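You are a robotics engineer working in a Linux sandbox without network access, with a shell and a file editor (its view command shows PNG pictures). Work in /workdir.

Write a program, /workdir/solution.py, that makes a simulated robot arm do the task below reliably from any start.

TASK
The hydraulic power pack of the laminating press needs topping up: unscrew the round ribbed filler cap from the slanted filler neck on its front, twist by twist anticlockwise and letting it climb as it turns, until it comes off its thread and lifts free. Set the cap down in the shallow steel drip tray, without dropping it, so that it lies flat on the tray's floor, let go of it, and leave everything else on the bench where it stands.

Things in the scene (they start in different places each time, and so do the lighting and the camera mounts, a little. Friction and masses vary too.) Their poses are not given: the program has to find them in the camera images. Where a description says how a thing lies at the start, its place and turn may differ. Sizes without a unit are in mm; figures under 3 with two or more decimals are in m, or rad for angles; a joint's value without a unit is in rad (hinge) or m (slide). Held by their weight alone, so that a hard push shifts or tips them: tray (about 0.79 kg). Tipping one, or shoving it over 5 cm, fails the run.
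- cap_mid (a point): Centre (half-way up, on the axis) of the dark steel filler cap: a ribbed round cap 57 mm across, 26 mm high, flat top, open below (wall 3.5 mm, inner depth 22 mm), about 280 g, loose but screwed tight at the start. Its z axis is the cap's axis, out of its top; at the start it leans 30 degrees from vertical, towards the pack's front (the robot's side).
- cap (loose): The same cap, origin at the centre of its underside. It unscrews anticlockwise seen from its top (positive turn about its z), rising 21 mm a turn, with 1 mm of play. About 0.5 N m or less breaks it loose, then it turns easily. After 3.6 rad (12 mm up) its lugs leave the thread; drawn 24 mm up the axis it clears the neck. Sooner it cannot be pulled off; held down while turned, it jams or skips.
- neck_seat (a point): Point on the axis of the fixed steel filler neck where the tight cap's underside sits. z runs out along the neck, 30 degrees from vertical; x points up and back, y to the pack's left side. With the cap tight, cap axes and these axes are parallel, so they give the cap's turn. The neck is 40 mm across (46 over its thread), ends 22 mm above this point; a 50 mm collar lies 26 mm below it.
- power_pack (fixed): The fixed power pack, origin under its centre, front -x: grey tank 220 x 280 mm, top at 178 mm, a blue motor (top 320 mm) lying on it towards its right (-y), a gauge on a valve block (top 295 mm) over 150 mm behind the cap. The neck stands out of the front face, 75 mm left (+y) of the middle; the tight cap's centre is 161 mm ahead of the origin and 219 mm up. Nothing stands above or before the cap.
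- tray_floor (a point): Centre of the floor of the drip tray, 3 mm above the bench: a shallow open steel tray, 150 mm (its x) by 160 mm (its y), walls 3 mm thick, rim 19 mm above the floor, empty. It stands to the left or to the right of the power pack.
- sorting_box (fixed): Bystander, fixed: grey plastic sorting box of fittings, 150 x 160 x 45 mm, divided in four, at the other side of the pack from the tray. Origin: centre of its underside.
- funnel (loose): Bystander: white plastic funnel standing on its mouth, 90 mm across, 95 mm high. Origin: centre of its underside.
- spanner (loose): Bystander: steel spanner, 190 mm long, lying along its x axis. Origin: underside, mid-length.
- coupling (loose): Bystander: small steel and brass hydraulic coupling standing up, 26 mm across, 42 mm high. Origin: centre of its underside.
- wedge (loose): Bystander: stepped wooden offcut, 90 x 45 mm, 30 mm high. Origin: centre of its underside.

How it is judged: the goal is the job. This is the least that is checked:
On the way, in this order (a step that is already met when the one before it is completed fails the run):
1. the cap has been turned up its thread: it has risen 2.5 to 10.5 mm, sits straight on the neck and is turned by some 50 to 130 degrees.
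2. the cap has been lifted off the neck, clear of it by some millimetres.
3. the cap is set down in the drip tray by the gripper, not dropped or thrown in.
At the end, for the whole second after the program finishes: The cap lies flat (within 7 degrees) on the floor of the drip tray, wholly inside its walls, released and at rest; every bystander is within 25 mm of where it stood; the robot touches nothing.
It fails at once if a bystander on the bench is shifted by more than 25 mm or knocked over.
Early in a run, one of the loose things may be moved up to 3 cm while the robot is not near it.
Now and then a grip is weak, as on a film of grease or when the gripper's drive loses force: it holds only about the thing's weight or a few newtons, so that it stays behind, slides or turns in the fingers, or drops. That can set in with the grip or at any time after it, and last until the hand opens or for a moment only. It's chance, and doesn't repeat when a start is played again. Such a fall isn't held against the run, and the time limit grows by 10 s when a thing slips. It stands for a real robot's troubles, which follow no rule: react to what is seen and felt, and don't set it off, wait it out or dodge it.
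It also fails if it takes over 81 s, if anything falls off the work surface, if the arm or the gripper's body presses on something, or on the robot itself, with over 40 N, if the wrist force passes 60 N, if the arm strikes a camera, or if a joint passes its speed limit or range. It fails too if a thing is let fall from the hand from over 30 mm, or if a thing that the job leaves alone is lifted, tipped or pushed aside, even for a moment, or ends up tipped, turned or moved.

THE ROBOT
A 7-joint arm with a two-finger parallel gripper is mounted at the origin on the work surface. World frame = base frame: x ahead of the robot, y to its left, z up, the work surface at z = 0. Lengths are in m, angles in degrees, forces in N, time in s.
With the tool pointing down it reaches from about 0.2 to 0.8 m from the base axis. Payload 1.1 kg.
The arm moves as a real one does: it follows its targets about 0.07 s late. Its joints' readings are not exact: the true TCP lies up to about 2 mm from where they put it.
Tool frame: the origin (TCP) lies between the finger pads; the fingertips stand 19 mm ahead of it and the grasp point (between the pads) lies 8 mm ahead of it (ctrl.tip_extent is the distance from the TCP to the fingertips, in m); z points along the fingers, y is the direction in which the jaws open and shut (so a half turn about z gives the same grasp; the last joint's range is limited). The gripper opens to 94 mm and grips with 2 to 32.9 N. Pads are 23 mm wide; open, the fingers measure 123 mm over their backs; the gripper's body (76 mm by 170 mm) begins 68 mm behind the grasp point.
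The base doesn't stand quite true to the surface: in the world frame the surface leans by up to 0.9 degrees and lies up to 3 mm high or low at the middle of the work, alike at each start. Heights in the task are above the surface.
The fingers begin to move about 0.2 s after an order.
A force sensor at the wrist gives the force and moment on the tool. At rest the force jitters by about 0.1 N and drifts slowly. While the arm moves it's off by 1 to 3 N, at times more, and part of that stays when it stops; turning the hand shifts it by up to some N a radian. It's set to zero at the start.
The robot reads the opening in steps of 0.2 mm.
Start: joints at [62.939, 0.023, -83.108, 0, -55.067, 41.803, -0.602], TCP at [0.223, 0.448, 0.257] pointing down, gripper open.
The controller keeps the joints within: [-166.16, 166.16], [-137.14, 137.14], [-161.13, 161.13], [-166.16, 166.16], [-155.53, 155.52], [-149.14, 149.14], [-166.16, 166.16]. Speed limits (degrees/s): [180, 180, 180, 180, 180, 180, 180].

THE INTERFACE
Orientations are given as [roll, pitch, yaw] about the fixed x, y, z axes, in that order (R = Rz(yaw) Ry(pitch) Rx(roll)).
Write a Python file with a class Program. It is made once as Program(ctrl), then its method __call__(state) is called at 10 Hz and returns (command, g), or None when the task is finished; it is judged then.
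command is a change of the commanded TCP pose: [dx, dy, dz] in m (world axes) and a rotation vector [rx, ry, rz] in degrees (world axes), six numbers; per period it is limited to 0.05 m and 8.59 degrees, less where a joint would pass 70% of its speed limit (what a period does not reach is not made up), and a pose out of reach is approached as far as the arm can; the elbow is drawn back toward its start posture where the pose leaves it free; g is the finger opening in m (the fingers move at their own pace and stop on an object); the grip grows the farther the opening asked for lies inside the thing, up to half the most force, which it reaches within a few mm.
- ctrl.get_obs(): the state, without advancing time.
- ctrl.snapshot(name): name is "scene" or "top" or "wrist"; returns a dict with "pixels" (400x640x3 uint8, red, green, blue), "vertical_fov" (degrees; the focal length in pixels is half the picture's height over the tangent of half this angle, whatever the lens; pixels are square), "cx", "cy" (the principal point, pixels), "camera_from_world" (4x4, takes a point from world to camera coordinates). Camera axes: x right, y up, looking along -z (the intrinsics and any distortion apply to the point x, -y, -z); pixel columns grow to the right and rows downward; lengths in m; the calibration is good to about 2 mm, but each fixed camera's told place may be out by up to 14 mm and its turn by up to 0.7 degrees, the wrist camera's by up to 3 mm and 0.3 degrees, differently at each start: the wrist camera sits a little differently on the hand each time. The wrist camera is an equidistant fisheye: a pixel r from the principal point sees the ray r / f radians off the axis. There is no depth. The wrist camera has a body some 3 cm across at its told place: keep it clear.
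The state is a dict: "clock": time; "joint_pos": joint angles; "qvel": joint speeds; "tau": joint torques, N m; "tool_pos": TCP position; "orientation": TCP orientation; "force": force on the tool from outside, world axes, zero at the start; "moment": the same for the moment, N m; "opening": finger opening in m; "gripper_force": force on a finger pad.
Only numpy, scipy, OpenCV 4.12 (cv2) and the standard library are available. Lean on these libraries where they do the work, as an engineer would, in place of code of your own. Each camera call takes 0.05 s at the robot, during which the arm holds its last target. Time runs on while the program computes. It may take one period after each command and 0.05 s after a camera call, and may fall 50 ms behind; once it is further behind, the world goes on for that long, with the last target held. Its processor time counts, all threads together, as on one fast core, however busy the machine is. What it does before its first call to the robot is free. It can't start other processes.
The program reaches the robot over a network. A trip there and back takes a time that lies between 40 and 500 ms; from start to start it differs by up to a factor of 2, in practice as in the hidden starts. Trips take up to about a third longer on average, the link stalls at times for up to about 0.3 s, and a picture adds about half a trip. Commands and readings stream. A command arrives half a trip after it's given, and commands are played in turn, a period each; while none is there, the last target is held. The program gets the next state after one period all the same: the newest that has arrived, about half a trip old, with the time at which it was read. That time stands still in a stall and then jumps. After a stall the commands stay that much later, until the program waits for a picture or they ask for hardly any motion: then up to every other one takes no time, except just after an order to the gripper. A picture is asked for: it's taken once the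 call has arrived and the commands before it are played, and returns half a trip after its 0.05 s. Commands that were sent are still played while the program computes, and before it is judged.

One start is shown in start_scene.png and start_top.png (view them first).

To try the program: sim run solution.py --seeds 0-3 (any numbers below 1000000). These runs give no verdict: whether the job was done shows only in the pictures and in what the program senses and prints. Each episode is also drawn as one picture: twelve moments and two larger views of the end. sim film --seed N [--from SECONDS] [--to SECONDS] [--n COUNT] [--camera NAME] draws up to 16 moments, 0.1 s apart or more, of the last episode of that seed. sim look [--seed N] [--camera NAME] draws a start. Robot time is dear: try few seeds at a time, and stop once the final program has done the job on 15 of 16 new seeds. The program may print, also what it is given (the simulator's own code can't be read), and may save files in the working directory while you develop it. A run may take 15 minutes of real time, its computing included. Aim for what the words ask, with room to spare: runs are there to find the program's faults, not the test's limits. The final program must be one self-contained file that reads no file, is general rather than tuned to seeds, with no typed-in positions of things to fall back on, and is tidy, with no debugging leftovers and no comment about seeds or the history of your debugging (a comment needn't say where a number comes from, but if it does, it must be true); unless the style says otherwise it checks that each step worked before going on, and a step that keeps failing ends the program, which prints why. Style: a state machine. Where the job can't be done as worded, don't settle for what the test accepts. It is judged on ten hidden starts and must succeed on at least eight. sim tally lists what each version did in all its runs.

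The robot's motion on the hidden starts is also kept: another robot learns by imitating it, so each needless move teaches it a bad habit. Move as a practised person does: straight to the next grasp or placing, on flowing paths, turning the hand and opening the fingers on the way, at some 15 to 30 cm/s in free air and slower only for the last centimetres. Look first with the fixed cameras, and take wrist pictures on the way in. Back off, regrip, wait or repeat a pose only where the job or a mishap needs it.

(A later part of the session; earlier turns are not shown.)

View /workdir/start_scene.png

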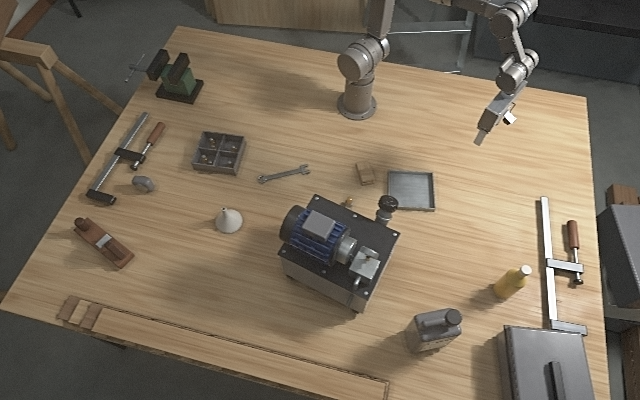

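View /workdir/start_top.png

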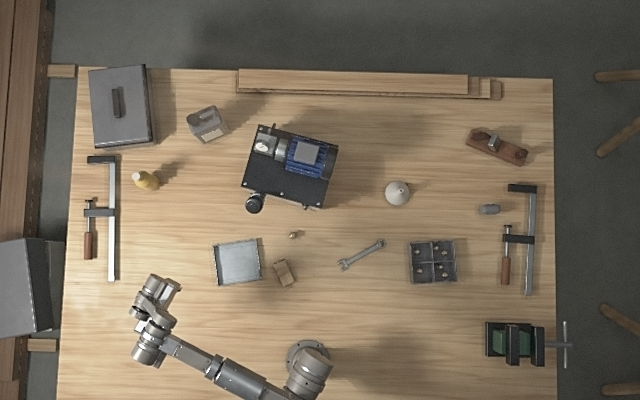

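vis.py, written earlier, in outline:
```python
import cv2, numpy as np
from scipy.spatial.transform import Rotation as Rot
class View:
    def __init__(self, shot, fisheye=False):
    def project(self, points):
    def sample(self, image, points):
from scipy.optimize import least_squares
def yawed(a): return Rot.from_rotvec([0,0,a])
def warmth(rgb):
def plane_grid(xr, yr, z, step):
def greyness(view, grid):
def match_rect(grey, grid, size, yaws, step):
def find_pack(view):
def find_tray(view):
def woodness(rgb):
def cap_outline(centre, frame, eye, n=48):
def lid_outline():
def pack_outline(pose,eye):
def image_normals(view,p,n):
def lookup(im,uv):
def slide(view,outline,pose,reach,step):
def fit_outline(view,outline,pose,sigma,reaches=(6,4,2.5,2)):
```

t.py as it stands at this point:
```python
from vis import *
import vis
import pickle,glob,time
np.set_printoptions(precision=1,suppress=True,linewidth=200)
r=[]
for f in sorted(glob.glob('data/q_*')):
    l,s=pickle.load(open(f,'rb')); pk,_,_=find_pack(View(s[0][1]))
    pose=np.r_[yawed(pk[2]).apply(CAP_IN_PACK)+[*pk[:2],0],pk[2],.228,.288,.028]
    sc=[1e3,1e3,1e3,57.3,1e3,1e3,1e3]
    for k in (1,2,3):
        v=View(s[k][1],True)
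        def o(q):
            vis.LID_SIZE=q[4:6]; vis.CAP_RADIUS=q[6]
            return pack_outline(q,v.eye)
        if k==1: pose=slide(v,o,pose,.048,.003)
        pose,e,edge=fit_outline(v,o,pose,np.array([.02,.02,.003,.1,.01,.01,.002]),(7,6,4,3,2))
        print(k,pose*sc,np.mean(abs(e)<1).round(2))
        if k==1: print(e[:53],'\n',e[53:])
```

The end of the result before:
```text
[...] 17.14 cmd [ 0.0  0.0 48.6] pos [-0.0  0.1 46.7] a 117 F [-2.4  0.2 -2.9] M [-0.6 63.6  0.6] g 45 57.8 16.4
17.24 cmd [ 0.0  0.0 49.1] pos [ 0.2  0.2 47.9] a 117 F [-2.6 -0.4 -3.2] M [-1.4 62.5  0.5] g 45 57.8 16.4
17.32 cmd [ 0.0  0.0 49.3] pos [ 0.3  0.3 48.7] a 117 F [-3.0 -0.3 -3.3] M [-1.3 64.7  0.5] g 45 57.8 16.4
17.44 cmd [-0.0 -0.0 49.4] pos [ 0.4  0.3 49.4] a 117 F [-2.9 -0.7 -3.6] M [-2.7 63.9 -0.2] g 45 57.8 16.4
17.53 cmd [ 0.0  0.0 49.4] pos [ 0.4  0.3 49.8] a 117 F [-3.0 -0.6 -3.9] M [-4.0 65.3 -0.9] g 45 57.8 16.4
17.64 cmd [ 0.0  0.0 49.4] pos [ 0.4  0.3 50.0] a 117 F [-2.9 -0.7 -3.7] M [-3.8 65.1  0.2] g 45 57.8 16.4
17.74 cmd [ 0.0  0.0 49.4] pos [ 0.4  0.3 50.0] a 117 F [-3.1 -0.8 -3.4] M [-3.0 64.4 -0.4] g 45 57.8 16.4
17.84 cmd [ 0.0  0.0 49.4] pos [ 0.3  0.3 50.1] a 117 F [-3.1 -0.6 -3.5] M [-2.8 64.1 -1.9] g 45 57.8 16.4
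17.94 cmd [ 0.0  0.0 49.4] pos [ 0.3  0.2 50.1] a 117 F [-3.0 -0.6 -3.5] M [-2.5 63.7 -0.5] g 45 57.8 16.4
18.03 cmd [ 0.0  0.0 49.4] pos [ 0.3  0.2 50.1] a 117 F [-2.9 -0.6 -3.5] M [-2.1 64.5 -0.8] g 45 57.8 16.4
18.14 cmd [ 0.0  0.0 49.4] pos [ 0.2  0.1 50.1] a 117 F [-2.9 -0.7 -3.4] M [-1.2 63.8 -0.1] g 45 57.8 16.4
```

```bash
cd /workdir; cat > t.py <<'E'
from vis import *
import pickle,glob,sys
np.set_printoptions(precision=2,suppress=True,linewidth=200,floatmode='fixed')
r=[]
for f in sorted(glob.glob('data/r_*')):
    l,s=pickle.load(open(f,'rb'))
    r.append(np.hstack([cv2.resize(x[1]['pixels'][150:350,200:480],None,fx=2.3,fy=2.3,interpolation=cv2.INTER_CUBIC) for x in s[3:]]))
cv2.imwrite('m.png',np.vstack(r)[:,:,::-1])
for st,p,rv,g in l[52:110:2]:
    print('%.2f'%st['clock'],st['joint_pos'],st['tau'],(st['tool_pos']-p)*1e3)
for st,p,rv,g in l[0:40]:
    print('%.2f'%st['clock'],st['qvel'],(st['tool_pos']-p)*1e3, st['force'])
E
python3 t.py
```

View /workdir/m.png

View /workdir/pics/film_8_1.png

```text
5.65 [  16.22  -20.37 -111.19  -17.64  -48.42   16.06   62.05] [ -5.56 -11.39   9.84   0.69   4.04  -0.27  -0.17] [ 0.01 -0.10  0.13]
5.85 [  16.22  -20.38 -111.21  -17.64  -48.39   16.08   62.05] [ -5.22 -13.57   9.77   0.79   4.21  -0.27  -0.18] [ 0.05 -0.10  0.09]
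6.05 [  16.22  -20.38 -111.21  -17.64  -48.35   16.12   62.04] [ -5.27 -13.85   9.56   0.81   4.19  -0.42  -0.21] [ 0.08 -0.12  0.00]
6.25 [  16.22  -20.38 -111.21  -17.64  -48.35   16.14   61.14] [ -5.17 -14.21   9.61   0.80   4.14  -0.47  -0.42] [ 0.16 -0.14 -0.25]
6.43 [  16.22  -20.38 -111.20  -17.63  -48.35   16.16   57.74] [ -4.83 -14.75  10.13   0.85   3.66  -0.75  -0.44] [ 0.35 -0.11 -0.64]
6.65 [  16.22  -20.42 -111.20  -17.58  -48.35   16.16   49.57] [ -4.15 -14.00  11.44   0.56   2.42  -1.46  -0.40] [ 0.59  0.02 -1.06]
6.84 [  16.22  -20.44 -111.20  -17.58  -48.45   16.16   38.60] [ -3.35 -14.29  13.19   0.72   1.68  -2.40  -0.38] [ 0.52 -0.40 -1.94]
7.05 [  16.22  -20.49 -111.20  -17.60  -48.72   16.00   23.56] [ -2.47 -13.22  15.58   0.95   1.50  -2.42  -0.44] [ 0.24 -1.08 -2.84]
7.23 [  16.21  -20.56 -111.19  -17.62  -49.04   15.87    8.82] [ -1.72 -11.40  17.91   1.22   1.73  -2.63  -0.52] [-0.47 -1.99 -3.65]
7.45 [  16.21  -20.62 -111.07  -17.71  -49.36   15.70   -8.75] [ -0.91 -11.22  17.35   2.08   1.62  -2.50  -0.51] [-0.32 -2.97 -3.13]
7.64 [  16.22  -20.63 -110.96  -17.69  -49.40   15.43  -22.84] [ -0.30 -12.14  17.24   2.29   0.21  -1.56  -0.43] [ 1.40 -2.32 -2.04]
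7.84 [  16.22  -20.64 -110.86  -17.68  -49.55   15.37  -34.65] [  0.17 -13.16  16.75   2.49   0.33  -1.48  -0.41] [ 1.61 -2.45 -1.61]
8.05 [  16.22  -20.67 -110.82  -17.68  -49.62   15.37  -42.94] [  0.43 -12.16  16.87   2.61   0.36  -1.33  -0.37] [ 1.56 -2.54 -1.25]
8.25 [  16.22  -20.71 -110.82  -17.68  -49.62   15.37  -46.93] [  0.36 -12.54  16.55   2.65   0.68  -0.86  -0.36] [ 1.52 -2.59 -1.02]
8.45 [  16.22  -20.72 -110.82  -17.68  -49.63   15.37  -48.02] [  0.16 -13.29  15.71   2.68   1.43  -0.16  -0.33] [ 1.48 -2.58 -0.92]
8.65 [  16.22  -20.73 -110.82  -17.68  -49.62   15.39  -48.09] [ -0.06 -14.06  14.86   2.68   2.22   0.35  -0.31] [ 1.45 -2.62 -0.86]
9.03 [  16.22  -20.74 -110.83  -17.68  -49.56   15.48  -48.11] [ -0.25 -14.86  14.03   2.70   2.67   0.53  -0.28] [ 1.41 -2.61 -0.80]
9.23 [  16.22  -20.73 -110.84  -17.56  -49.51   15.59  -48.16] [  1.00 -17.20  14.20   1.27   2.57   0.41  -0.20] [ 0.97 -1.97 -1.30]
9.43 [  16.22  -20.80 -110.84  -17.21  -49.51   15.74  -48.17] [  4.95 -17.81  16.01  -0.54   2.50   0.20  -0.21] [-0.16 -0.31 -1.61]
9.62 [  16.22  -20.91 -110.84  -17.21  -49.51   15.81  -48.17] [  8.68 -17.66  17.46  -1.45   2.71   0.21  -0.23] [-0.41 -0.44 -0.83]
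9.82 [  16.28  -20.95 -110.84  -17.21  -49.51   15.89  -48.17] [  8.60 -17.73  18.41  -2.40   3.42   0.22  -0.07] [-0.75 -0.04 -0.63]
10.03 [  16.38  -20.99 -110.84  -17.21  -49.34   16.00  -45.61] [  8.50 -17.90  17.87  -3.15   3.26   0.21   0.25] [-0.36  1.05  0.04]
10.22 [  16.39  -21.07 -110.84  -17.21  -49.06   16.24  -34.90] [  8.60 -17.85  15.11  -3.31   3.28   0.22   0.31] [0.23 1.43 1.24]
10.43 [  16.39  -21.20 -110.84  -17.29  -48.65   16.60  -16.57] [  8.61 -17.69  11.67  -2.97   3.28   0.20   0.32] [1.24 1.46 3.19]
10.62 [  16.40  -21.30 -110.84  -17.33  -48.30   16.91   -0.06] [  8.62 -17.66   9.14  -2.99   3.29   0.19   0.30] [1.95 1.69 4.67]
10.83 [  16.40  -21.38 -111.00  -17.37  -47.95   17.23   17.88] [  8.61 -17.68  10.45  -2.98   3.31   0.20   0.30] [1.79 1.65 4.32]
11.03 [  16.41  -21.45 -111.09  -17.40  -47.68   17.48   32.66] [  8.61 -17.51  10.49  -2.99   3.28   0.19   0.25] [1.81 1.65 4.35]
11.44 [  16.42  -21.46 -111.32  -17.51  -47.62   17.55   38.92] [  8.62 -16.97  10.59  -2.99   3.15   0.00   0.20] [0.80 0.81 2.20]
11.62 [  16.42  -21.46 -111.40  -17.55  -47.62   17.55   38.94] [  8.61 -16.03  10.49  -3.00   2.71  -0.44   0.22] [0.45 0.54 1.47]
0.00 [-0.12 -0.06 -0.07  0.01 -0.02  0.15  0.06] [-0.14  0.23 -0.04] [0.00 0.00 0.00]
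0.27 [ 0.06 -0.07  0.13 -0.13 -0.07 -0.02  0.02] [-1.10  1.72 -0.35] [-0.03 -0.08 -0.05]
0.38 [-0.03 -0.02 -0.09 -0.00  0.01  0.01  0.04] [-3.43  5.45 -1.03] [-0.04 -0.04  0.07]
0.49 [ 0.06 -2.35 -0.10  0.04 -0.13 -0.79  3.33] [-7.57 12.10 -1.47] [-0.09 -0.03 -0.29]
0.59 [-2.63 -7.13 -5.85 -0.12  0.18 -3.41  7.47] [-13.14  21.50  -1.53] [-1.08  0.57 -0.82]
0.68 [ -5.99 -11.68 -10.23  -4.11  -3.00  -5.50  12.04] [-18.35  29.72  -3.29] [-1.68  0.83 -0.07]
0.79 [ -9.07 -16.83 -13.63  -5.08  -3.53  -7.03  15.08] [-22.39  36.16  -5.13] [-0.62  0.74 -0.97]
0.89 [ -8.74 -14.98 -12.72  -3.43  -2.46  -9.73  20.22] [-29.75  48.42  -7.12] [-0.79  0.26 -1.20]
0.98 [-13.62 -24.42 -19.46  -7.84  -5.09 -11.53  28.26] [-36.67  59.65  -9.85] [-1.02 -0.29 -1.50]
1.08 [-17.00 -28.84 -21.86  -9.28  -5.49 -13.31  34.23] [-41.65  67.54 -11.21] [-0.29  1.85  0.54]
1.18 [-19.88 -31.22 -22.68 -10.99  -5.85 -13.83  38.70] [-46.99  76.10 -12.50] [ 0.32 -0.67  0.14]
1.29 [-23.30 -32.15 -22.60 -13.06  -5.77 -13.98  43.01] [-47.67  77.23 -12.47] [-1.41 -0.70 -0.04]
1.38 [-25.84 -31.35 -21.25 -14.31  -5.21 -13.50  45.39] [-50.88  82.37 -13.29] [1.45 2.27 0.26]
1.48 [-28.19 -28.88 -18.84 -15.11  -4.28 -12.94  46.85] [-51.53  83.39 -13.34] [1.21 0.44 1.00]
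1.59 [-30.10 -24.44 -15.44 -15.59  -2.60 -11.81  47.36] [-49.35  79.98 -12.60] [-0.09  1.10  1.11]
1.68 [-30.99 -19.78 -12.39 -15.23  -0.91 -10.76  46.85] [-48.90  79.25 -12.38] [ 0.20 -1.00 -0.22]
1.79 [-31.07 -13.60  -8.70 -14.55  -0.05  -9.48  45.13] [-44.41  71.77 -11.05] [-0.86 -0.19 -0.51]
1.89 [-29.89  -8.13  -5.45 -13.41   0.08  -7.97  43.07] [-41.19  64.32 -10.41] [ 2.72 -0.92  0.84]
1.99 [-27.69  -3.32  -2.53 -12.01   4.11  -6.76  40.20] [-37.00  55.67  -9.55] [ 1.21 -0.69  0.56]
2.09 [-24.62   0.06  -0.35 -10.40   4.81  -5.06  35.99] [-31.29  46.70  -7.91] [ 0.99 -1.05  0.19]
2.19 [-21.14  -0.03   0.05  -8.83   4.84  -3.88  31.26] [-25.60  36.85  -5.56] [ 0.08 -1.36  0.32]
2.29 [-16.88   2.02   0.08  -7.30   4.60  -2.62  25.71] [-20.42  26.64  -3.40] [ 1.70 -0.90  1.15]
2.39 [-12.69   3.68   0.02  -5.34   3.59  -1.72  19.88] [-15.58  17.07  -3.35] [ 0.24 -2.36 -0.18]
2.48 [-9.53  3.98  1.34 -3.98  3.35 -0.99 14.72] [-12.03  10.23  -3.82] [ 0.12 -1.50 -0.02]
2.59 [-5.17  4.06  3.26 -2.38  3.03 -0.51  8.27] [-5.90  3.66 -1.71] [ 0.31 -1.84  0.61]
2.69 [-2.43  2.71  1.92 -1.00  1.49  0.02  3.95] [-2.69  0.94  0.11] [ 0.46 -1.74  0.28]
3.05 [-0.04  0.18  0.12 -0.06  0.03 -0.06  0.08] [-1.51  0.74  3.59] [ 0.77 -1.72  0.41]
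3.15 [ 0.10  0.31 -0.08  0.06  0.48  0.17 -0.18] [-4.20  1.90  9.40] [ 0.88 -1.71  0.05]
3.25 [-2.20  1.22  0.09  0.08  1.86 -2.48  0.04] [-7.18  3.50 18.92] [ 0.71 -1.82  0.79]
3.35 [-4.24  2.73 -3.87 -0.03  4.15 -5.30 -2.20] [-9.45  4.77 30.45] [ 0.51 -2.39  1.21]
3.45 [-6.57  4.94 -9.69  1.08  5.56 -8.64 -3.18] [-12.78   4.88  37.25] [ 0.13 -1.84  1.93]
3.52 [ -7.91   6.41 -10.61   4.29   7.30 -10.49  -3.89] [-17.41   6.33  43.23] [ 1.03 -1.46 -0.06]
3.64 [ -9.86   9.42 -11.96   3.79   9.80 -13.07  -4.57] [-17.79   6.89  40.75] [-0.33 -1.83 -1.02]
3.75 [-10.11  11.31 -11.17   3.15  10.75 -13.43  -4.53] [-16.50   6.26  35.91] [ 0.48 -1.49  0.08]
3.84 [ -9.47  11.89  -9.74   2.60  10.84 -12.56  -4.12] [-14.66   5.46  31.04] [ 1.33 -1.35  0.92]
3.95 [ -7.66  10.94  -7.48   1.81   9.80 -10.63  -3.42] [-10.50   3.79  21.80] [ 0.50 -1.08 -0.11]
4.05 [-5.60  8.94 -5.11  1.21  7.50 -7.84 -2.66] [-6.47  2.25 13.22] [ 0.80 -1.57  0.47]
4.15 [-3.43  5.69 -2.87  0.71  5.03 -4.72 -1.59] [-2.90  0.92  5.96] [ 0.92 -2.15  0.07]
4.25 [-1.65  2.28 -1.31  0.24  2.34 -2.03 -0.67] [-0.73  0.22  1.91] [ 1.00 -2.09  0.65]
4.34 [-0.34  0.30 -0.35 -0.02  0.83 -0.20 -0.12] [0.12 0.08 0.82] [ 0.63 -1.74 -0.08]
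```

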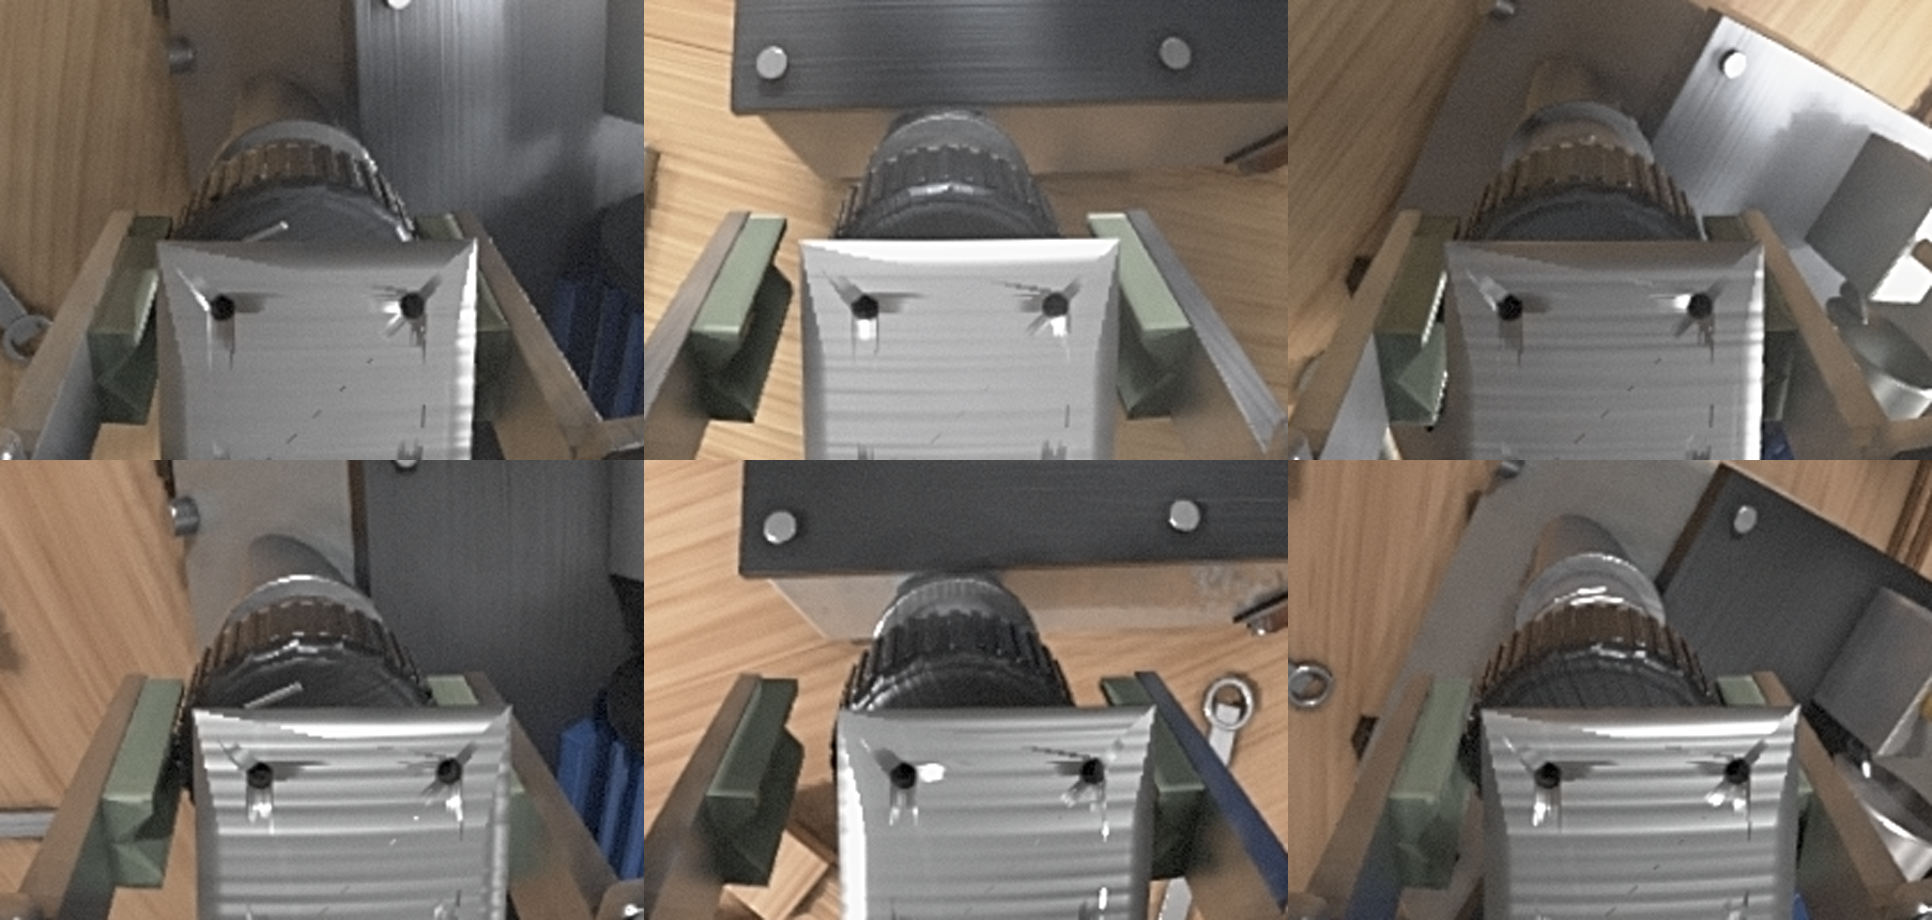

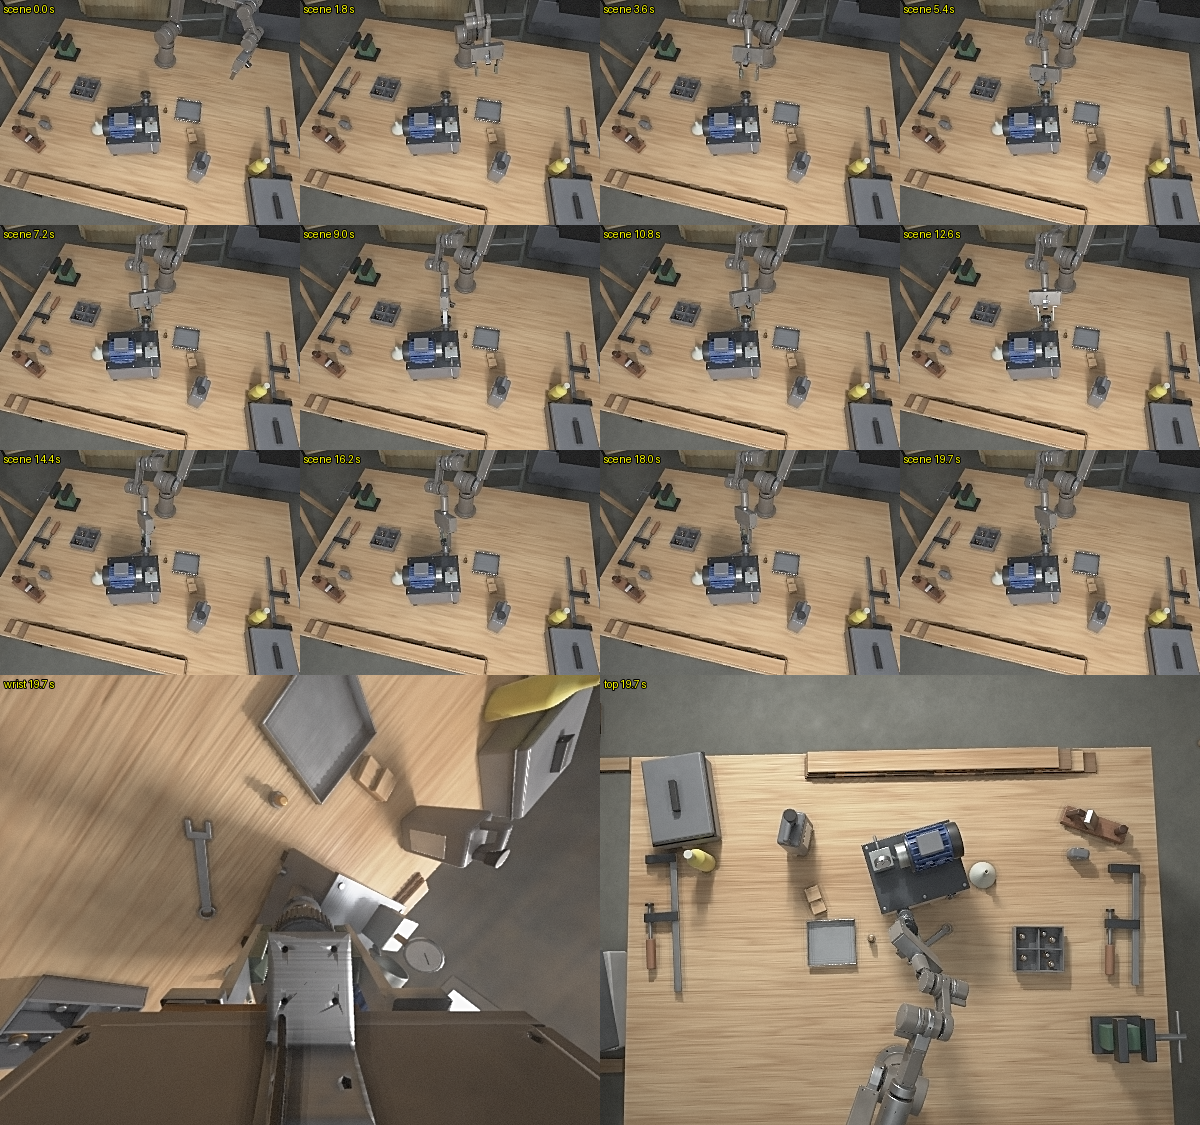

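```bash
cd /workdir; cat > solution.py <<'E'
"""Unscrew the power pack's filler cap and set it down in the drip tray.

Lengths are in m, forces in N and angles in rad unless a name or call says otherwise.
"""
from enum import Enum, auto

import cv2
import numpy as np
from scipy.interpolate import BPoly
from scipy.optimize import least_squares
from scipy.spatial.transform import Rotation

PERIOD = 0.1
UP = np.array([0.0, 0.0, 1.0])
FLIP = Rotation.from_rotvec([0, np.pi, 0])  # fingers down, wrist camera towards +x

# Shapes of the things.
LID_SIZE = np.array([0.226, 0.286])
LID_Z = 0.178
CAP_IN_PACK = np.array([-0.161, 0.075, 0.219])
NECK_LEAN = Rotation.from_rotvec([0, -np.radians(30), 0])
PACK_BOXES = np.array([[[-0.125, -0.143, 0.0], [0.113, 0.143, LID_Z]],  # tank
                       [[-0.030, -0.170, LID_Z], [0.120, 0.143, 0.320]]])  # motor and valve block
CAP_RADIUS = 0.0277  # mean over the ribs
CAP_HEIGHT = 0.026
CAP_CHAMFER = 0.002
LEAD = 0.021 / (2 * np.pi)  # rise per radian
THREAD_TURN = 3.6
TRAY_WIDTH = 0.155
TRAY_FLOOR_Z = 0.003
TRAY_RIM_Z = 0.022

# The hand: corners of the fingers, the body and the wrist camera in the tool frame.
HAND_POINTS = np.array([[x, y, 0.025] for x in (-0.03, 0.03) for y in (-0.05, 0.05)]
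                       + [[x, y, -0.06] for x in (-0.038, 0.038) for y in (-0.085, 0, 0.085)]
                       + [[-0.1, 0.006, -0.12]])
GRIP_STANDOFF = 0.011  # TCP above the cap's centre: the fingertips stay 5 mm short of its underside
VIEW_STANDOFF = 0.125  # from here the wrist camera sees the whole cap
OPEN, SHUT = 0.076, 0.045
HELD_MIN, HELD_MAX = 0.052, 0.062

# Motion.
SPEED = 0.28
TURN_RATE = np.radians(80)
TOUCH_SPEED = 0.014
FIRST_ROLL = np.radians(-25)  # hand's turn about the neck where a twist begins
TWIST = np.radians(113)
PULL = 4.0  # keeps the cap climbing instead of being held down
YIELD_GAIN = 3e-5  # m per N and period
MAX_TRIES = 4


def yawed(angle):
    return Rotation.from_rotvec([0, 0, angle])


def wrapped(angle):
    return (angle + np.pi) % (2 * np.pi) - np.pi


def azimuth(vector):
    return np.arctan2(vector[1], vector[0])


# ---------------------------------------------------------------- seeing

def lookup(image, uv):
    uv = uv.astype(np.float32)
    return cv2.remap(image, uv[..., 0], uv[..., 1], cv2.INTER_LINEAR, borderMode=cv2.BORDER_REPLICATE)


def plane_grid(x_range, y_range, z, step):
    x, y = np.meshgrid(np.arange(*x_range, step), np.arange(*y_range, step), indexing="ij")
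    return np.dstack([x, y, np.full_like(x, z)])


class View:
    """A picture with its camera model and the channels that tell steel from the wooden bench."""

    def __init__(self, shot, fisheye):
        rgb = cv2.GaussianBlur(shot["pixels"].astype(np.float32), (0, 0), 0.7)
        red, green, blue = cv2.split(rgb)
        self.warmth = (red - blue) / (red + green + blue + 10)
        self.woodness = 2 * np.log(red + 10) - np.log(blue + 10)  # high where bright and warm
        self.fisheye = fisheye
        self.focal = rgb.shape[0] / 2 / np.tan(np.radians(shot["vertical_fov"]) / 2)
        self.principal = np.array([shot["cx"], shot["cy"]])
        pose = np.linalg.inv(shot["camera_from_world"])
        self.axes = pose[:3, :3] * [1, -1, -1]
        self.eye = pose[:3, 3]

    def project(self, points):
        p = (points - self.eye) @ self.axes
        if self.fisheye:
            radius = np.maximum(np.hypot(p[..., 0], p[..., 1]), 1e-9)
            scale = np.arctan2(radius, p[..., 2]) / radius
        else:
            scale = 1 / p[..., 2]
        return self.principal + self.focal * p[..., :2] * scale[..., None]

    def project_outline(self, points, normals):
        uv = self.project(points)
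        outward = self.project(points + 1e-3 * normals) - uv
        return uv, outward / np.linalg.norm(outward, axis=1, keepdims=True)


def cap_outline(centre, frame, eye):
    """Points and outward normals of the cap's silhouette as seen from eye."""
    angles = np.linspace(0, 2 * np.pi, 48, endpoint=False)
    normals = frame.apply(np.c_[np.cos(angles), np.sin(angles), np.zeros_like(angles)])
    side_seen = normals @ (eye - centre) > CAP_RADIUS
    height = np.where(side_seen, -CAP_HEIGHT / 2, CAP_HEIGHT / 2 - CAP_CHAMFER)
    return centre + CAP_RADIUS * normals + np.outer(height, frame.apply(UP)), normals


def pack_outline(pose, eye):
    """Outline of the tight cap and the free edges of the lid; pose is the cap's centre and the pack's yaw."""
    hx, hy = LID_SIZE / 2
    front = np.r_[np.linspace(0.005 - hy, 0.035, 24), np.linspace(0.115, hy - 0.005, 5)]
    side = np.linspace(0.005 - hx, 0, 14)
    lid = np.array([(-hx, y, LID_Z, -1, 0, 0) for y in front] + [(x, hy, LID_Z, 0, 1, 0) for x in side]
                   + [(x, -hy, LID_Z, 0, -1, 0) for x in side[:10]])
    turn = yawed(pose[3])
    points, normals = cap_outline(pose[:3], turn * NECK_LEAN, eye)
    return (np.vstack([turn.apply(lid[:, :3] - CAP_IN_PACK) + pose[:3], points]),
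            np.vstack([turn.apply(lid[:, 3:]), normals]))


def best_shift(view, points, normals, shifts):
    """The shift that lays an outline on the strongest dark-inside edges."""
    image = cv2.GaussianBlur(view.woodness, (0, 0), 1.5)
    _, outward = view.project_outline(points, normals)
    uv = view.project(points + shifts[:, None])
    contrast = lookup(image, uv + 2.5 * outward) - lookup(image, uv - 2.5 * outward)
    return shifts[np.clip(contrast, -0.3, 0.3).mean(axis=1).argmax()]


def fit_outline(view, outline, guess, spread, reaches=(6, 4, 2.5)):
    """Fit outline(pose, eye) to the picture's edges. Returns the pose and the share of it that fits."""
    pose = guess
    for reach in reaches:
        uv, outward = view.project_outline(*outline(pose, view.eye))
        offsets = np.arange(-reach, reach + 0.1, 0.25)
        lines = uv[:, None] + offsets[:, None] * outward[:, None]
        slope = (lookup(view.woodness, lines + outward[:, None])
                 - lookup(view.woodness, lines - outward[:, None]))
        peak = slope.argmax(axis=1)
        found = (slope.max(axis=1) > 0.06) & (peak > 0) & (peak < len(offsets) - 1)
        edges = lines[np.arange(len(peak)), peak]

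        def residuals(trial):
            gaps = ((view.project(outline(trial, view.eye)[0]) - edges) * outward).sum(axis=1)
            return np.r_[gaps[found], (trial - guess) / spread]

        fit = least_squares(residuals, pose, loss="soft_l1", f_scale=0.5, x_scale=spread, max_nfev=5)
        pose = fit.x
    return pose, (np.abs(fit.fun[:found.sum()]) < 1.2).sum() / len(found)


def fit_pack(view, guess, search, height_spread):
    shifts = plane_grid((-search, search), (-search, search), 0.0, 0.003).reshape(-1, 3)
    guess = guess + np.r_[best_shift(view, *pack_outline(guess, view.eye), shifts), 0]
    pose, share = fit_outline(view, pack_outline, guess, np.array([0.02, 0.02, height_spread, 0.1]),
                              (6, 4, 2.5) if view.fisheye else (3, 2))
    return pose if share > 0.55 else None


def find_pack(view):
    """The tight cap's centre and the pack's yaw from above, or None."""
    step = 0.008
    grid = plane_grid((0.2, 1.0), (-0.6, 0.6), LID_Z, step)
    warmth = lookup(view.warmth, view.project(grid))
    bluest = np.unravel_index(cv2.blur(warmth, (15, 15)).argmin(), warmth.shape)  # the motor
    near_motor = np.linalg.norm(grid - grid[bluest], axis=2) < 0.16
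    grey = np.clip((0.8 - warmth / np.median(warmth)) / 0.3, 0, 1)
    cells = np.dstack(np.mgrid[-27:28, -27:28]) * step
    matches = []
    for yaw in np.radians(np.arange(-39, 40, 3)):
        outside = (np.abs(cells @ yawed(yaw).as_matrix()[:2, :2]) - LID_SIZE / 2).max(axis=2)
        template = np.clip(-outside / step, -1, 1) * (np.abs(outside) < 0.025)
        score = cv2.filter2D(grey, -1, template / np.abs(template).sum()) * near_motor
        matches.append((score.max(), yaw, grid[np.unravel_index(score.argmax(), score.shape)]))
    _, yaw, lid = max(matches, key=lambda match: match[0])
    guess = np.r_[lid - LID_Z * UP + yawed(yaw).apply(CAP_IN_PACK), yaw]
    return fit_pack(view, guess, 0.012, 1e-4)


def find_tray(view):
    """Centre of the tray's floor from above, or None: the plain one of the grey squares of its size."""
    step, inset = 0.004, 0.055
    grid = plane_grid((0.05, 0.9), (-0.8, 0.8), TRAY_RIM_Z, step)
    warmth = lookup(view.warmth, view.project(grid))
    grey = (warmth < 0.65 * np.median(warmth)).astype(np.uint8)
    grey = cv2.morphologyEx(grey, cv2.MORPH_CLOSE, np.ones((3, 3), np.uint8))
    cores = (cv2.distanceTransform(grey, cv2.DIST_L2, 5) * step > inset).astype(np.uint8)
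    squares = []
    for contour in cv2.findContours(cores, cv2.RETR_EXTERNAL, cv2.CHAIN_APPROX_SIMPLE)[0]:
        (column, row), sides, _ = cv2.minAreaRect(contour)
        centre = grid[0, 0] + [row * step, column * step, 0]
        if np.abs(np.array(sides) * step + 2 * inset - TRAY_WIDTH).max() < 0.025:
            squares.append((warmth[np.linalg.norm(grid - centre, axis=2) < inset].std(), centre))
    texture, centre = min(squares, key=lambda square: square[0], default=(np.inf, None))
    return np.r_[centre[:2], TRAY_FLOOR_Z] if texture < 0.009 else None


# ---------------------------------------------------------------- paths

def progress(cruise_time, ramp_time):
    """Share of a move done after each period: smooth start, steady pace, smooth stop."""
    ramp_time = min(ramp_time, max(cruise_time, 0.2))
    count = int(np.ceil((cruise_time + ramp_time) / PERIOD)) + 1
    times = (np.arange(count) + 0.5) * PERIOD
    pace = np.sin(np.pi / 2 * np.minimum(np.minimum(times, times[::-1]) / ramp_time, 1))
    return np.cumsum(pace) / pace.sum()


def plan_path(controls, start_rot, end_rot, speed=SPEED, turned_by=1.0):
    """Poses, one per period, along a Bezier curve; the hand has turned after the share turned_by of it."""
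    curve = BPoly(np.array(controls)[:, None], [0, 1])
    knots = np.linspace(0, 1, 100)
    lengths = np.r_[0, np.cumsum(np.linalg.norm(np.diff(curve(knots), axis=0), axis=1) + 1e-9)]
    turn = (end_rot * start_rot.inv()).as_rotvec()
    shares = progress(max(lengths[-1] / speed, np.linalg.norm(turn) / TURN_RATE / turned_by), 0.5)
    points = curve(np.interp(shares * lengths[-1], lengths, knots))
    return points, Rotation.from_rotvec(np.outer(np.minimum(shares / turned_by, 1), turn)) * start_rot


def pack_clearance(pack, points, rotations):
    """Least distance between the hand and the power pack over the given poses."""
    hand = np.einsum("nij,kj->nki", rotations.as_matrix(), HAND_POINTS) + points[:, None]
    local = yawed(-pack[3]).apply(hand.reshape(-1, 3) - pack[:3]) + CAP_IN_PACK
    return min(np.linalg.norm(local - np.clip(local, low, high), axis=1).min() for low, high in PACK_BOXES)


# ---------------------------------------------------------------- the state machine

class State(Enum):
    SURVEY = auto()
    SIGHT_CAP = auto()
    GRIP = auto()
    TWIST = auto()
    WIND_BACK = auto()
    LIFT = auto()
    RESIGHT_CAP = auto()
    CARRY = auto()
    SET_DOWN = auto()
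    RELEASE = auto()
    SEARCH = auto()
    DONE = auto()


class GiveUp(Exception):
    """A step keeps failing."""


class Program:
    """Each state is a generator: it yields one command per period and returns the next state."""

    def __init__(self, ctrl):
        self.ctrl = ctrl
        self.obs = None
        self.pos = self.rot = None  # commanded TCP pose
        self.fingers = OPEN
        self.failures = {}
        self.pack = None  # the tight cap's centre and the pack's yaw
        self.tray = None
        self.top_error = np.zeros(3)  # added to what the top camera reports
        self.turned = 0.0  # how far the cap has been unscrewed
        self.off_axis = np.zeros(3)  # where the neck is felt to be, relative to where it was seen
        self.free_force = np.zeros(3)  # force reading with the hand empty
        self.commands = self.run()

    def __call__(self, state):
        self.obs = state
        return next(self.commands, None)

    def run(self):
        self.pos = np.array(self.obs["tool_pos"])
        self.rot = self.measured_rot()
        state = State.SURVEY
        try:
            while state is not State.DONE:
                state = yield from getattr(self, state.name.lower())()
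        except GiveUp as reason:
            print(f"Stopped in {state.name}: {reason}")

    def failed(self, what):
        """Count a failure; the same one too often ends the program."""
        self.failures[what] = self.failures.get(what, 0) + 1
        if self.failures[what] >= MAX_TRIES:
            raise GiveUp(f"{what} ({MAX_TRIES} times)")
        print(f"{self.obs['clock']:.1f} s: {what}")

    # Senses.

    def look(self, camera):
        return View(self.ctrl.snapshot(camera), fisheye=camera == "wrist")

    def measured_rot(self):
        return Rotation.from_euler("xyz", self.obs["orientation"], degrees=True)

    def load(self):
        return self.obs["force"] - self.free_force

    def holding(self):
        return HELD_MIN < self.obs["opening"] < HELD_MAX

    # The neck.

    @property
    def neck(self):
        return yawed(self.pack[3]) * NECK_LEAN

    @property
    def axis(self):
        return self.neck.apply(UP)

    def on_axis(self, height):
        return self.pack[:3] + self.off_axis + height * self.axis

    def rolled(self, roll):
        return self.neck * yawed(roll) * FLIP

    def measured_roll(self):
        return azimuth((self.neck.inv() * self.measured_rot()).apply([-1, 0, 0]))

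    def across_axis(self, vector):
        return vector - (vector @ self.axis) * self.axis

    # Motions.

    def step_to(self, pos, rot):
        command = np.r_[pos - self.pos, (rot * self.rot.inv()).as_rotvec(degrees=True)]
        self.pos, self.rot = pos, rot
        return command, self.fingers

    def hold(self):
        return self.step_to(self.pos, self.rot)

    def follow(self, points, rotations, stop=lambda: False):
        """Play a path. Returns False if stop() ended it early."""
        for pos, rot in zip(points, rotations):
            if stop():
                return False
            yield self.step_to(pos, rot)
        return True

    def glide(self, controls, rot, stop=lambda: False, **pace):
        return (yield from self.follow(*plan_path([self.pos, *controls], self.rot, rot, **pace), stop))

    def wait_for(self, condition, timeout):
        for _ in range(round(timeout / PERIOD)):
            if condition():
                return True
            yield self.hold()
        return condition()

    def open_fingers(self):
        self.fingers = OPEN
        while not (yield from self.wait_for(lambda: self.obs["opening"] > HELD_MAX or not self.holding()
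                                            and self.obs["opening"] > HELD_MIN, 2.0)):
            self.failed("the fingers do not open")

    def close_fingers(self):
        """Returns whether the fingers stopped on something of the cap's width."""
        self.fingers = SHUT
        for _ in range(25):
            yield self.hold()
            if self.obs["opening"] > HELD_MAX:
                self.free_force = np.array(self.obs["force"]) if not self.obs["gripper_force"] else self.free_force
            elif self.obs["opening"] < HELD_MIN or self.obs["gripper_force"] > 8:
                break
        return self.holding()

    # States.

    def survey(self):
        """Find the pack and the tray with the top camera."""
        view = self.look("top")
        self.pack, self.tray = find_pack(view), find_tray(view)
        if self.pack is None or self.tray is None:
            self.failed("the top camera does not find the " + ("pack" if self.pack is None else "tray"))
            yield self.hold()
            return State.SURVEY
        return State.SIGHT_CAP

    def sight_cap(self):
        """Fly in along the neck's axis and measure the pack with the wrist camera on the way."""
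        viewpoint = self.on_axis(VIEW_STANDOFF)
        yield from self.glide([viewpoint + 0.04 * self.axis, viewpoint], self.rolled(FIRST_ROLL))
        while (pack := fit_pack(self.look("wrist"), self.pack, 0.048, 0.006)) is None:
            self.failed("the wrist camera does not find the cap on the pack")
            yield self.hold()
        self.top_error = pack[:3] - self.pack[:3]
        self.pack = pack
        return (yield from self.reach_for_cap())

    def reach_for_cap(self):
        height = GRIP_STANDOFF + LEAD * self.turned
        yield from self.glide([self.on_axis(height + 0.06), self.on_axis(height + 0.04), self.on_axis(height)],
                              self.rolled(FIRST_ROLL), speed=0.18)
        return State.GRIP

    def grip(self):
        if (yield from self.close_fingers()):
            return State.TWIST
        self.failed("the fingers missed the cap")
        return State.RESIGHT_CAP

    def twist(self):
        """Turn the cap along its helix, pulling lightly and giving way to side forces."""
        start_height = (self.obs["tool_pos"] - self.pack[:3]) @ self.axis
        start_roll = self.measured_roll()
        give = np.zeros(3)
        felt = []
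        for share in progress(TWIST / TURN_RATE, 0.4):
            give += YIELD_GAIN * (self.load() + PULL * self.axis)
            height = GRIP_STANDOFF + LEAD * (self.turned + share * TWIST) + 0.002 * min(4 * share, 1)
            yield self.step_to(self.on_axis(height) + give, self.rolled(FIRST_ROLL + share * TWIST))
            felt.append(self.obs["tool_pos"] - self.pack[:3])
            self.note = felt[-1] @ self.axis - start_height - LEAD * (self.measured_roll() - start_roll)
            if not self.holding():
                self.failed("the fingers slid off the cap")
                return State.RESIGHT_CAP
        self.turned += TWIST
        self.off_axis = self.across_axis(np.mean(felt, axis=0))
        return State.LIFT if self.turned > THREAD_TURN + 0.2 else State.WIND_BACK

    def wind_back(self):
        """Let go and turn the hand back for the next twist; check on the tray while the fingers open."""
        self.fingers = OPEN
        yield self.hold()
        tray = find_tray(self.look("top"))
        if tray is not None and np.linalg.norm(tray - self.tray) < 0.05:
            self.tray = tray
        yield from self.open_fingers()
        yield from self.glide([self.on_axis(GRIP_STANDOFF + LEAD * self.turned)], self.rolled(FIRST_ROLL))
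        return State.GRIP

    def lift(self):
        """Draw the cap up the axis until it is clear of the neck."""
        speed = 0.0
        while (self.pos - self.pack[:3]) @ self.axis < GRIP_STANDOFF + 0.036:
            if self.load() @ self.axis < -15 or not self.holding():
                self.failed("the cap stayed on the neck")
                return State.RESIGHT_CAP
            speed = min(speed + 0.01, 0.05)
            give = YIELD_GAIN * self.across_axis(self.load())
            yield self.step_to(self.pos + speed * PERIOD * self.axis + give, self.rot)
        return State.CARRY

    def resight_cap(self):
        raise GiveUp("resight")
        yield

    def search(self):
        raise GiveUp("search")
        yield

    def plan_carry(self, goal, leave):
        """The most direct arc and the least turn of the hand that keep clear of the pack."""
        heading = wrapped(azimuth(self.rot.apply([-1, 0, 0])) - azimuth(goal))
        heading = azimuth(goal) + np.clip(heading, -np.radians(100), np.radians(100))
        front = yawed(self.pack[3]).apply([-1, 0, 0])
        first, last = self.pos + leave, goal + 0.17 * UP
        middle = np.r_[(first[:2] + last[:2]) / 2, max(first[2], last[2])]
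        paths = []
        for turn in np.radians([0, -30, -60, -90]) * np.sign(wrapped(heading - azimuth(goal))):
            for bow in np.arange(0, 0.31, 0.06):
                path = plan_path([self.pos, first, middle + bow * front, last, last - 0.04 * UP, goal],
                                 self.rot, yawed(heading + turn) * FLIP, turned_by=0.9)
                paths.append((pack_clearance(self.pack, *path), path))
                if paths[-1][0] > 0.03:
                    return path
        return max(paths, key=lambda option: option[0])[1]

    def carry(self):
        goal = self.tray + self.top_error + (CAP_HEIGHT / 2 + GRIP_STANDOFF + 0.012) * UP
        path = self.plan_carry(goal, 0.06 * self.axis)
        yield from self.follow(*path, stop=lambda: not self.holding())
        if not self.holding():
            self.failed("the cap fell")
            return State.SEARCH
        return State.SET_DOWN

    def set_down(self):
        """Lower the cap until the tray's floor is felt."""
        lowest = self.pos[2] - 0.03
        airborne = [self.obs["force"][2]]
        while self.obs["force"][2] - np.median(airborne) < 3.5:
            airborne.append(self.obs["force"][2])
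            if self.pos[2] < lowest:
                raise GiveUp("the tray's floor is not where it should be")
            yield self.step_to(self.pos - TOUCH_SPEED * PERIOD * UP, self.rot)
        return State.RELEASE

    def release(self):
        self.fingers = OPEN - 0.004
        yield self.step_to(np.r_[self.pos[:2], self.obs["tool_pos"][2]], self.rot)
        yield from self.wait_for(lambda: self.obs["opening"] > HELD_MAX, 2.0)
        yield from self.glide([self.pos + 0.11 * UP], self.rot)
        self.look("wrist")
        return State.DONE
E
cat > wrap.txt <<'E'

import pickle as _pk, time as _t
_P=Program
class _C:
    def __init__(s,c,log): s.c=c; s.log=log; s.tip_extent=c.tip_extent
    def get_obs(s): return s.c.get_obs()
    def snapshot(s,n):
        d=s.c.snapshot(n); s.log.append((n,d,s.c.get_obs()['clock'])); return d
class Program(_P):
    def __init__(s,c):
        s.shots=[]; s.log=[]; s.note=0; super().__init__(_C(c,s.shots))
    def __call__(s,st):
        r=super().__call__(HOOK_IN(s,st))
        g=s.commands.gi_yieldfrom; name=g.gi_code.co_name if g else 'end'
        s.name=name
        s.log.append(dict(st=st,pos=s.pos.copy(),rot=s.rot.as_rotvec(),g=s.fingers,name=name,pack=s.pack,note=s.note,free=s.free_force,cmd=None if r is None else r[0]))
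        if r is None:
            n='data/s_%.3f_%.3f.pkl'%tuple(s.pack[:2]); print(n,'tray',s.tray,'err',s.top_error)
            _pk.dump((s.log,s.shots),open(n,'wb')); return None
        return HOOK_OUT(s,r)
def HOOK_IN(s,st): return st
def HOOK_OUT(s,r): return r
E
cat > t.py <<'E'
from solution import *
import pickle,glob,time
d=pickle.load(open(sorted(glob.glob('data/p_*'))[0],'rb'))['top']
out=[]
for s in range(40):
    im=cv2.imread(f'looks/top_{s}.png'); d['pixels']=im[:,:,::-1].copy()
    t=time.process_time(); v=View(d,False);p=find_pack(v); t1=time.process_time(); tr=find_tray(v); t2=time.process_time()
    if p is None or tr is None: print(s,'FAIL',p,tr); continue
    print(s,p.round(3),tr.round(3),(yawed(-p[3]).apply(tr-p[:3])+CAP_IN_PACK).round(2),round(t1-t,2),round(t2-t1,2),fit_outline(v,pack_outline,p,np.array([.02,.02,1e-4,.1]),(2,))[1].round(2))
E
python3 t.py
```

```text
0 [ 0.51   0.074  0.219 -0.309] [ 0.39  -0.473  0.003] [-0.11 -0.48  0.  ] 0.26 0.02 0.93
1 [ 0.463 -0.015  0.219  0.27 ] [0.388 0.25  0.003] [-0.16  0.35  0.  ] 0.25 0.01 0.82
2 [ 0.536  0.006  0.219 -0.288] [ 0.352 -0.293  0.003] [-0.25 -0.26  0.  ] 0.25 0.02 0.87
3 [ 0.488  0.09   0.219 -0.002] [ 0.456 -0.382  0.003] [-0.19 -0.4   0.  ] 0.31 0.02 0.84
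4 [ 0.552  0.063  0.219 -0.296] [0.582 0.362 0.003] [-0.22  0.37  0.  ] 0.31 0.01 0.9
5 [ 0.574  0.237  0.219 -0.146] [ 0.487 -0.319  0.003] [-0.17 -0.49  0.  ] 0.27 0.02 0.9
6 [ 0.47   0.006  0.219 -0.103] [ 0.298 -0.356  0.003] [-0.3 -0.3  0. ] 0.27 0.03 0.89
7 [ 0.539  0.045  0.219 -0.216] [0.453 0.495 0.003] [-0.34  0.5   0.  ] 0.32 0.03 0.96
8 [0.521 0.028 0.219 0.125] [ 0.401 -0.445  0.003] [-0.34 -0.38  0.  ] 0.31 0.02 0.93
9 [0.503 0.064 0.219 0.163] [ 0.421 -0.294  0.003] [-0.3  -0.26  0.  ] 0.26 0.02 0.85
10 [ 0.58   0.151  0.219 -0.26 ] [0.562 0.523 0.003] [-0.27  0.43  0.  ] 0.27 0.02 0.87
11 [ 0.502 -0.004  0.219 -0.301] [0.38  0.444 0.003] [-0.41  0.47  0.  ] 0.25 0.02 0.89
12 [ 0.49   0.273  0.219 -0.218] [0.472 0.5   0.003] [-0.23  0.29  0.  ] 0.26 0.02 0.94
13 [ 0.568  0.079  0.219 -0.162] [0.513 0.337 0.003] [-0.26  0.32  0.  ] 0.26 0.02 0.9
14 [ 0.563 -0.092  0.219  0.173] [0.47  0.431 0.003] [-0.16  0.61  0.  ] 0.26 0.02 0.89
15 [ 0.591  0.223  0.219 -0.312] [0.431 0.465 0.003] [-0.39  0.26  0.  ] 0.26 0.02 0.9
16 [ 0.481  0.048  0.219 -0.101] [0.404 0.459 0.003] [-0.28  0.48  0.  ] 0.25 0.01 0.94
17 [ 0.594  0.094  0.219 -0.113] [0.49  0.35  0.003] [-0.29  0.32  0.  ] 0.25 0.02 0.97
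18 [ 0.555  0.083  0.219 -0.311] [0.533 0.391 0.003] [-0.28  0.36  0.  ] 0.25 0.02 0.87
19 [ 0.553  0.175  0.219 -0.289] [0.46  0.54  0.003] [-0.35  0.4   0.  ] 0.24 0.01 0.89
20 [ 0.435  0.01   0.219 -0.014] [ 0.452 -0.454  0.003] [-0.14 -0.39  0.  ] 0.25 0.02 0.87
21 [ 0.473  0.015  0.219 -0.253] [ 0.498 -0.452  0.003] [-0.02 -0.37  0.  ] 0.24 0.01 0.98
22 [ 0.531 -0.073  0.219  0.078] [0.373 0.412 0.003] [-0.28  0.57  0.  ] 0.25 0.02 0.97
23 [ 0.589  0.233  0.219 -0.273] [0.45  0.332 0.003] [-0.32  0.13  0.  ] 0.26 0.02 0.9
24 [ 0.442  0.089  0.219 -0.042] [ 0.488 -0.45   0.003] [-0.09 -0.46  0.  ] 0.3 0.02 0.93
25 [ 0.543 -0.056  0.219 -0.082] [ 0.548 -0.423  0.003] [-0.13 -0.29  0.  ] 0.26 0.01 0.87
26 [0.49  0.004 0.219 0.083] [0.347 0.305 0.003] [-0.28  0.39  0.  ] 0.27 0.02 0.84
27 [ 0.492  0.069  0.219 -0.149] [0.441 0.322 0.003] [-0.25  0.32  0.  ] 0.24 0.02 0.87
28 [ 0.577  0.098  0.219 -0.312] [0.45  0.511 0.003] [-0.41  0.43  0.  ] 0.25 0.02 0.79
29 [ 0.524 -0.022  0.219 -0.145] [0.368 0.364 0.003] [-0.37  0.43  0.  ] 0.27 0.02 0.98
30 [0.495 0.036 0.219 0.064] [ 0.441 -0.444  0.003] [-0.25 -0.4   0.  ] 0.26 0.02 0.95
31 [ 0.464  0.004  0.219 -0.065] [0.465 0.433 0.003] [-0.19  0.5   0.  ] 0.29 0.02 0.88
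32 [ 0.551  0.201  0.219 -0.104] [ 0.438 -0.242  0.003] [-0.23 -0.38  0.  ] 0.28 0.02 0.98
33 [ 0.557  0.013  0.219 -0.193] [0.438 0.477 0.003] [-0.37  0.51  0.  ] 0.32 0.02 0.99
34 [0.474 0.137 0.219 0.046] [ 0.45  -0.428  0.003] [-0.21 -0.49  0.  ] 0.29 0.02 0.83
35 [0.438 0.016 0.219 0.262] [ 0.539 -0.391  0.003] [-0.17 -0.34  0.  ] 0.31 0.02 0.96
36 [ 0.539  0.089  0.219 -0.094] [0.534 0.351 0.003] [-0.19  0.34  0.  ] 0.38 0.02 0.95
37 [0.462 0.101 0.219 0.12 ] [ 0.381 -0.459  0.003] [-0.31 -0.47  0.  ] 0.29 0.02 0.96
38 [ 0.488 -0.065  0.219  0.041] [0.498 0.325 0.003] [-0.14  0.46  0.  ] 0.35 0.02 0.92
39 [ 0.501  0.152  0.219 -0.134] [ 0.502 -0.355  0.003] [-0.09 -0.43  0.  ] 0.3 0.02 0.89
```

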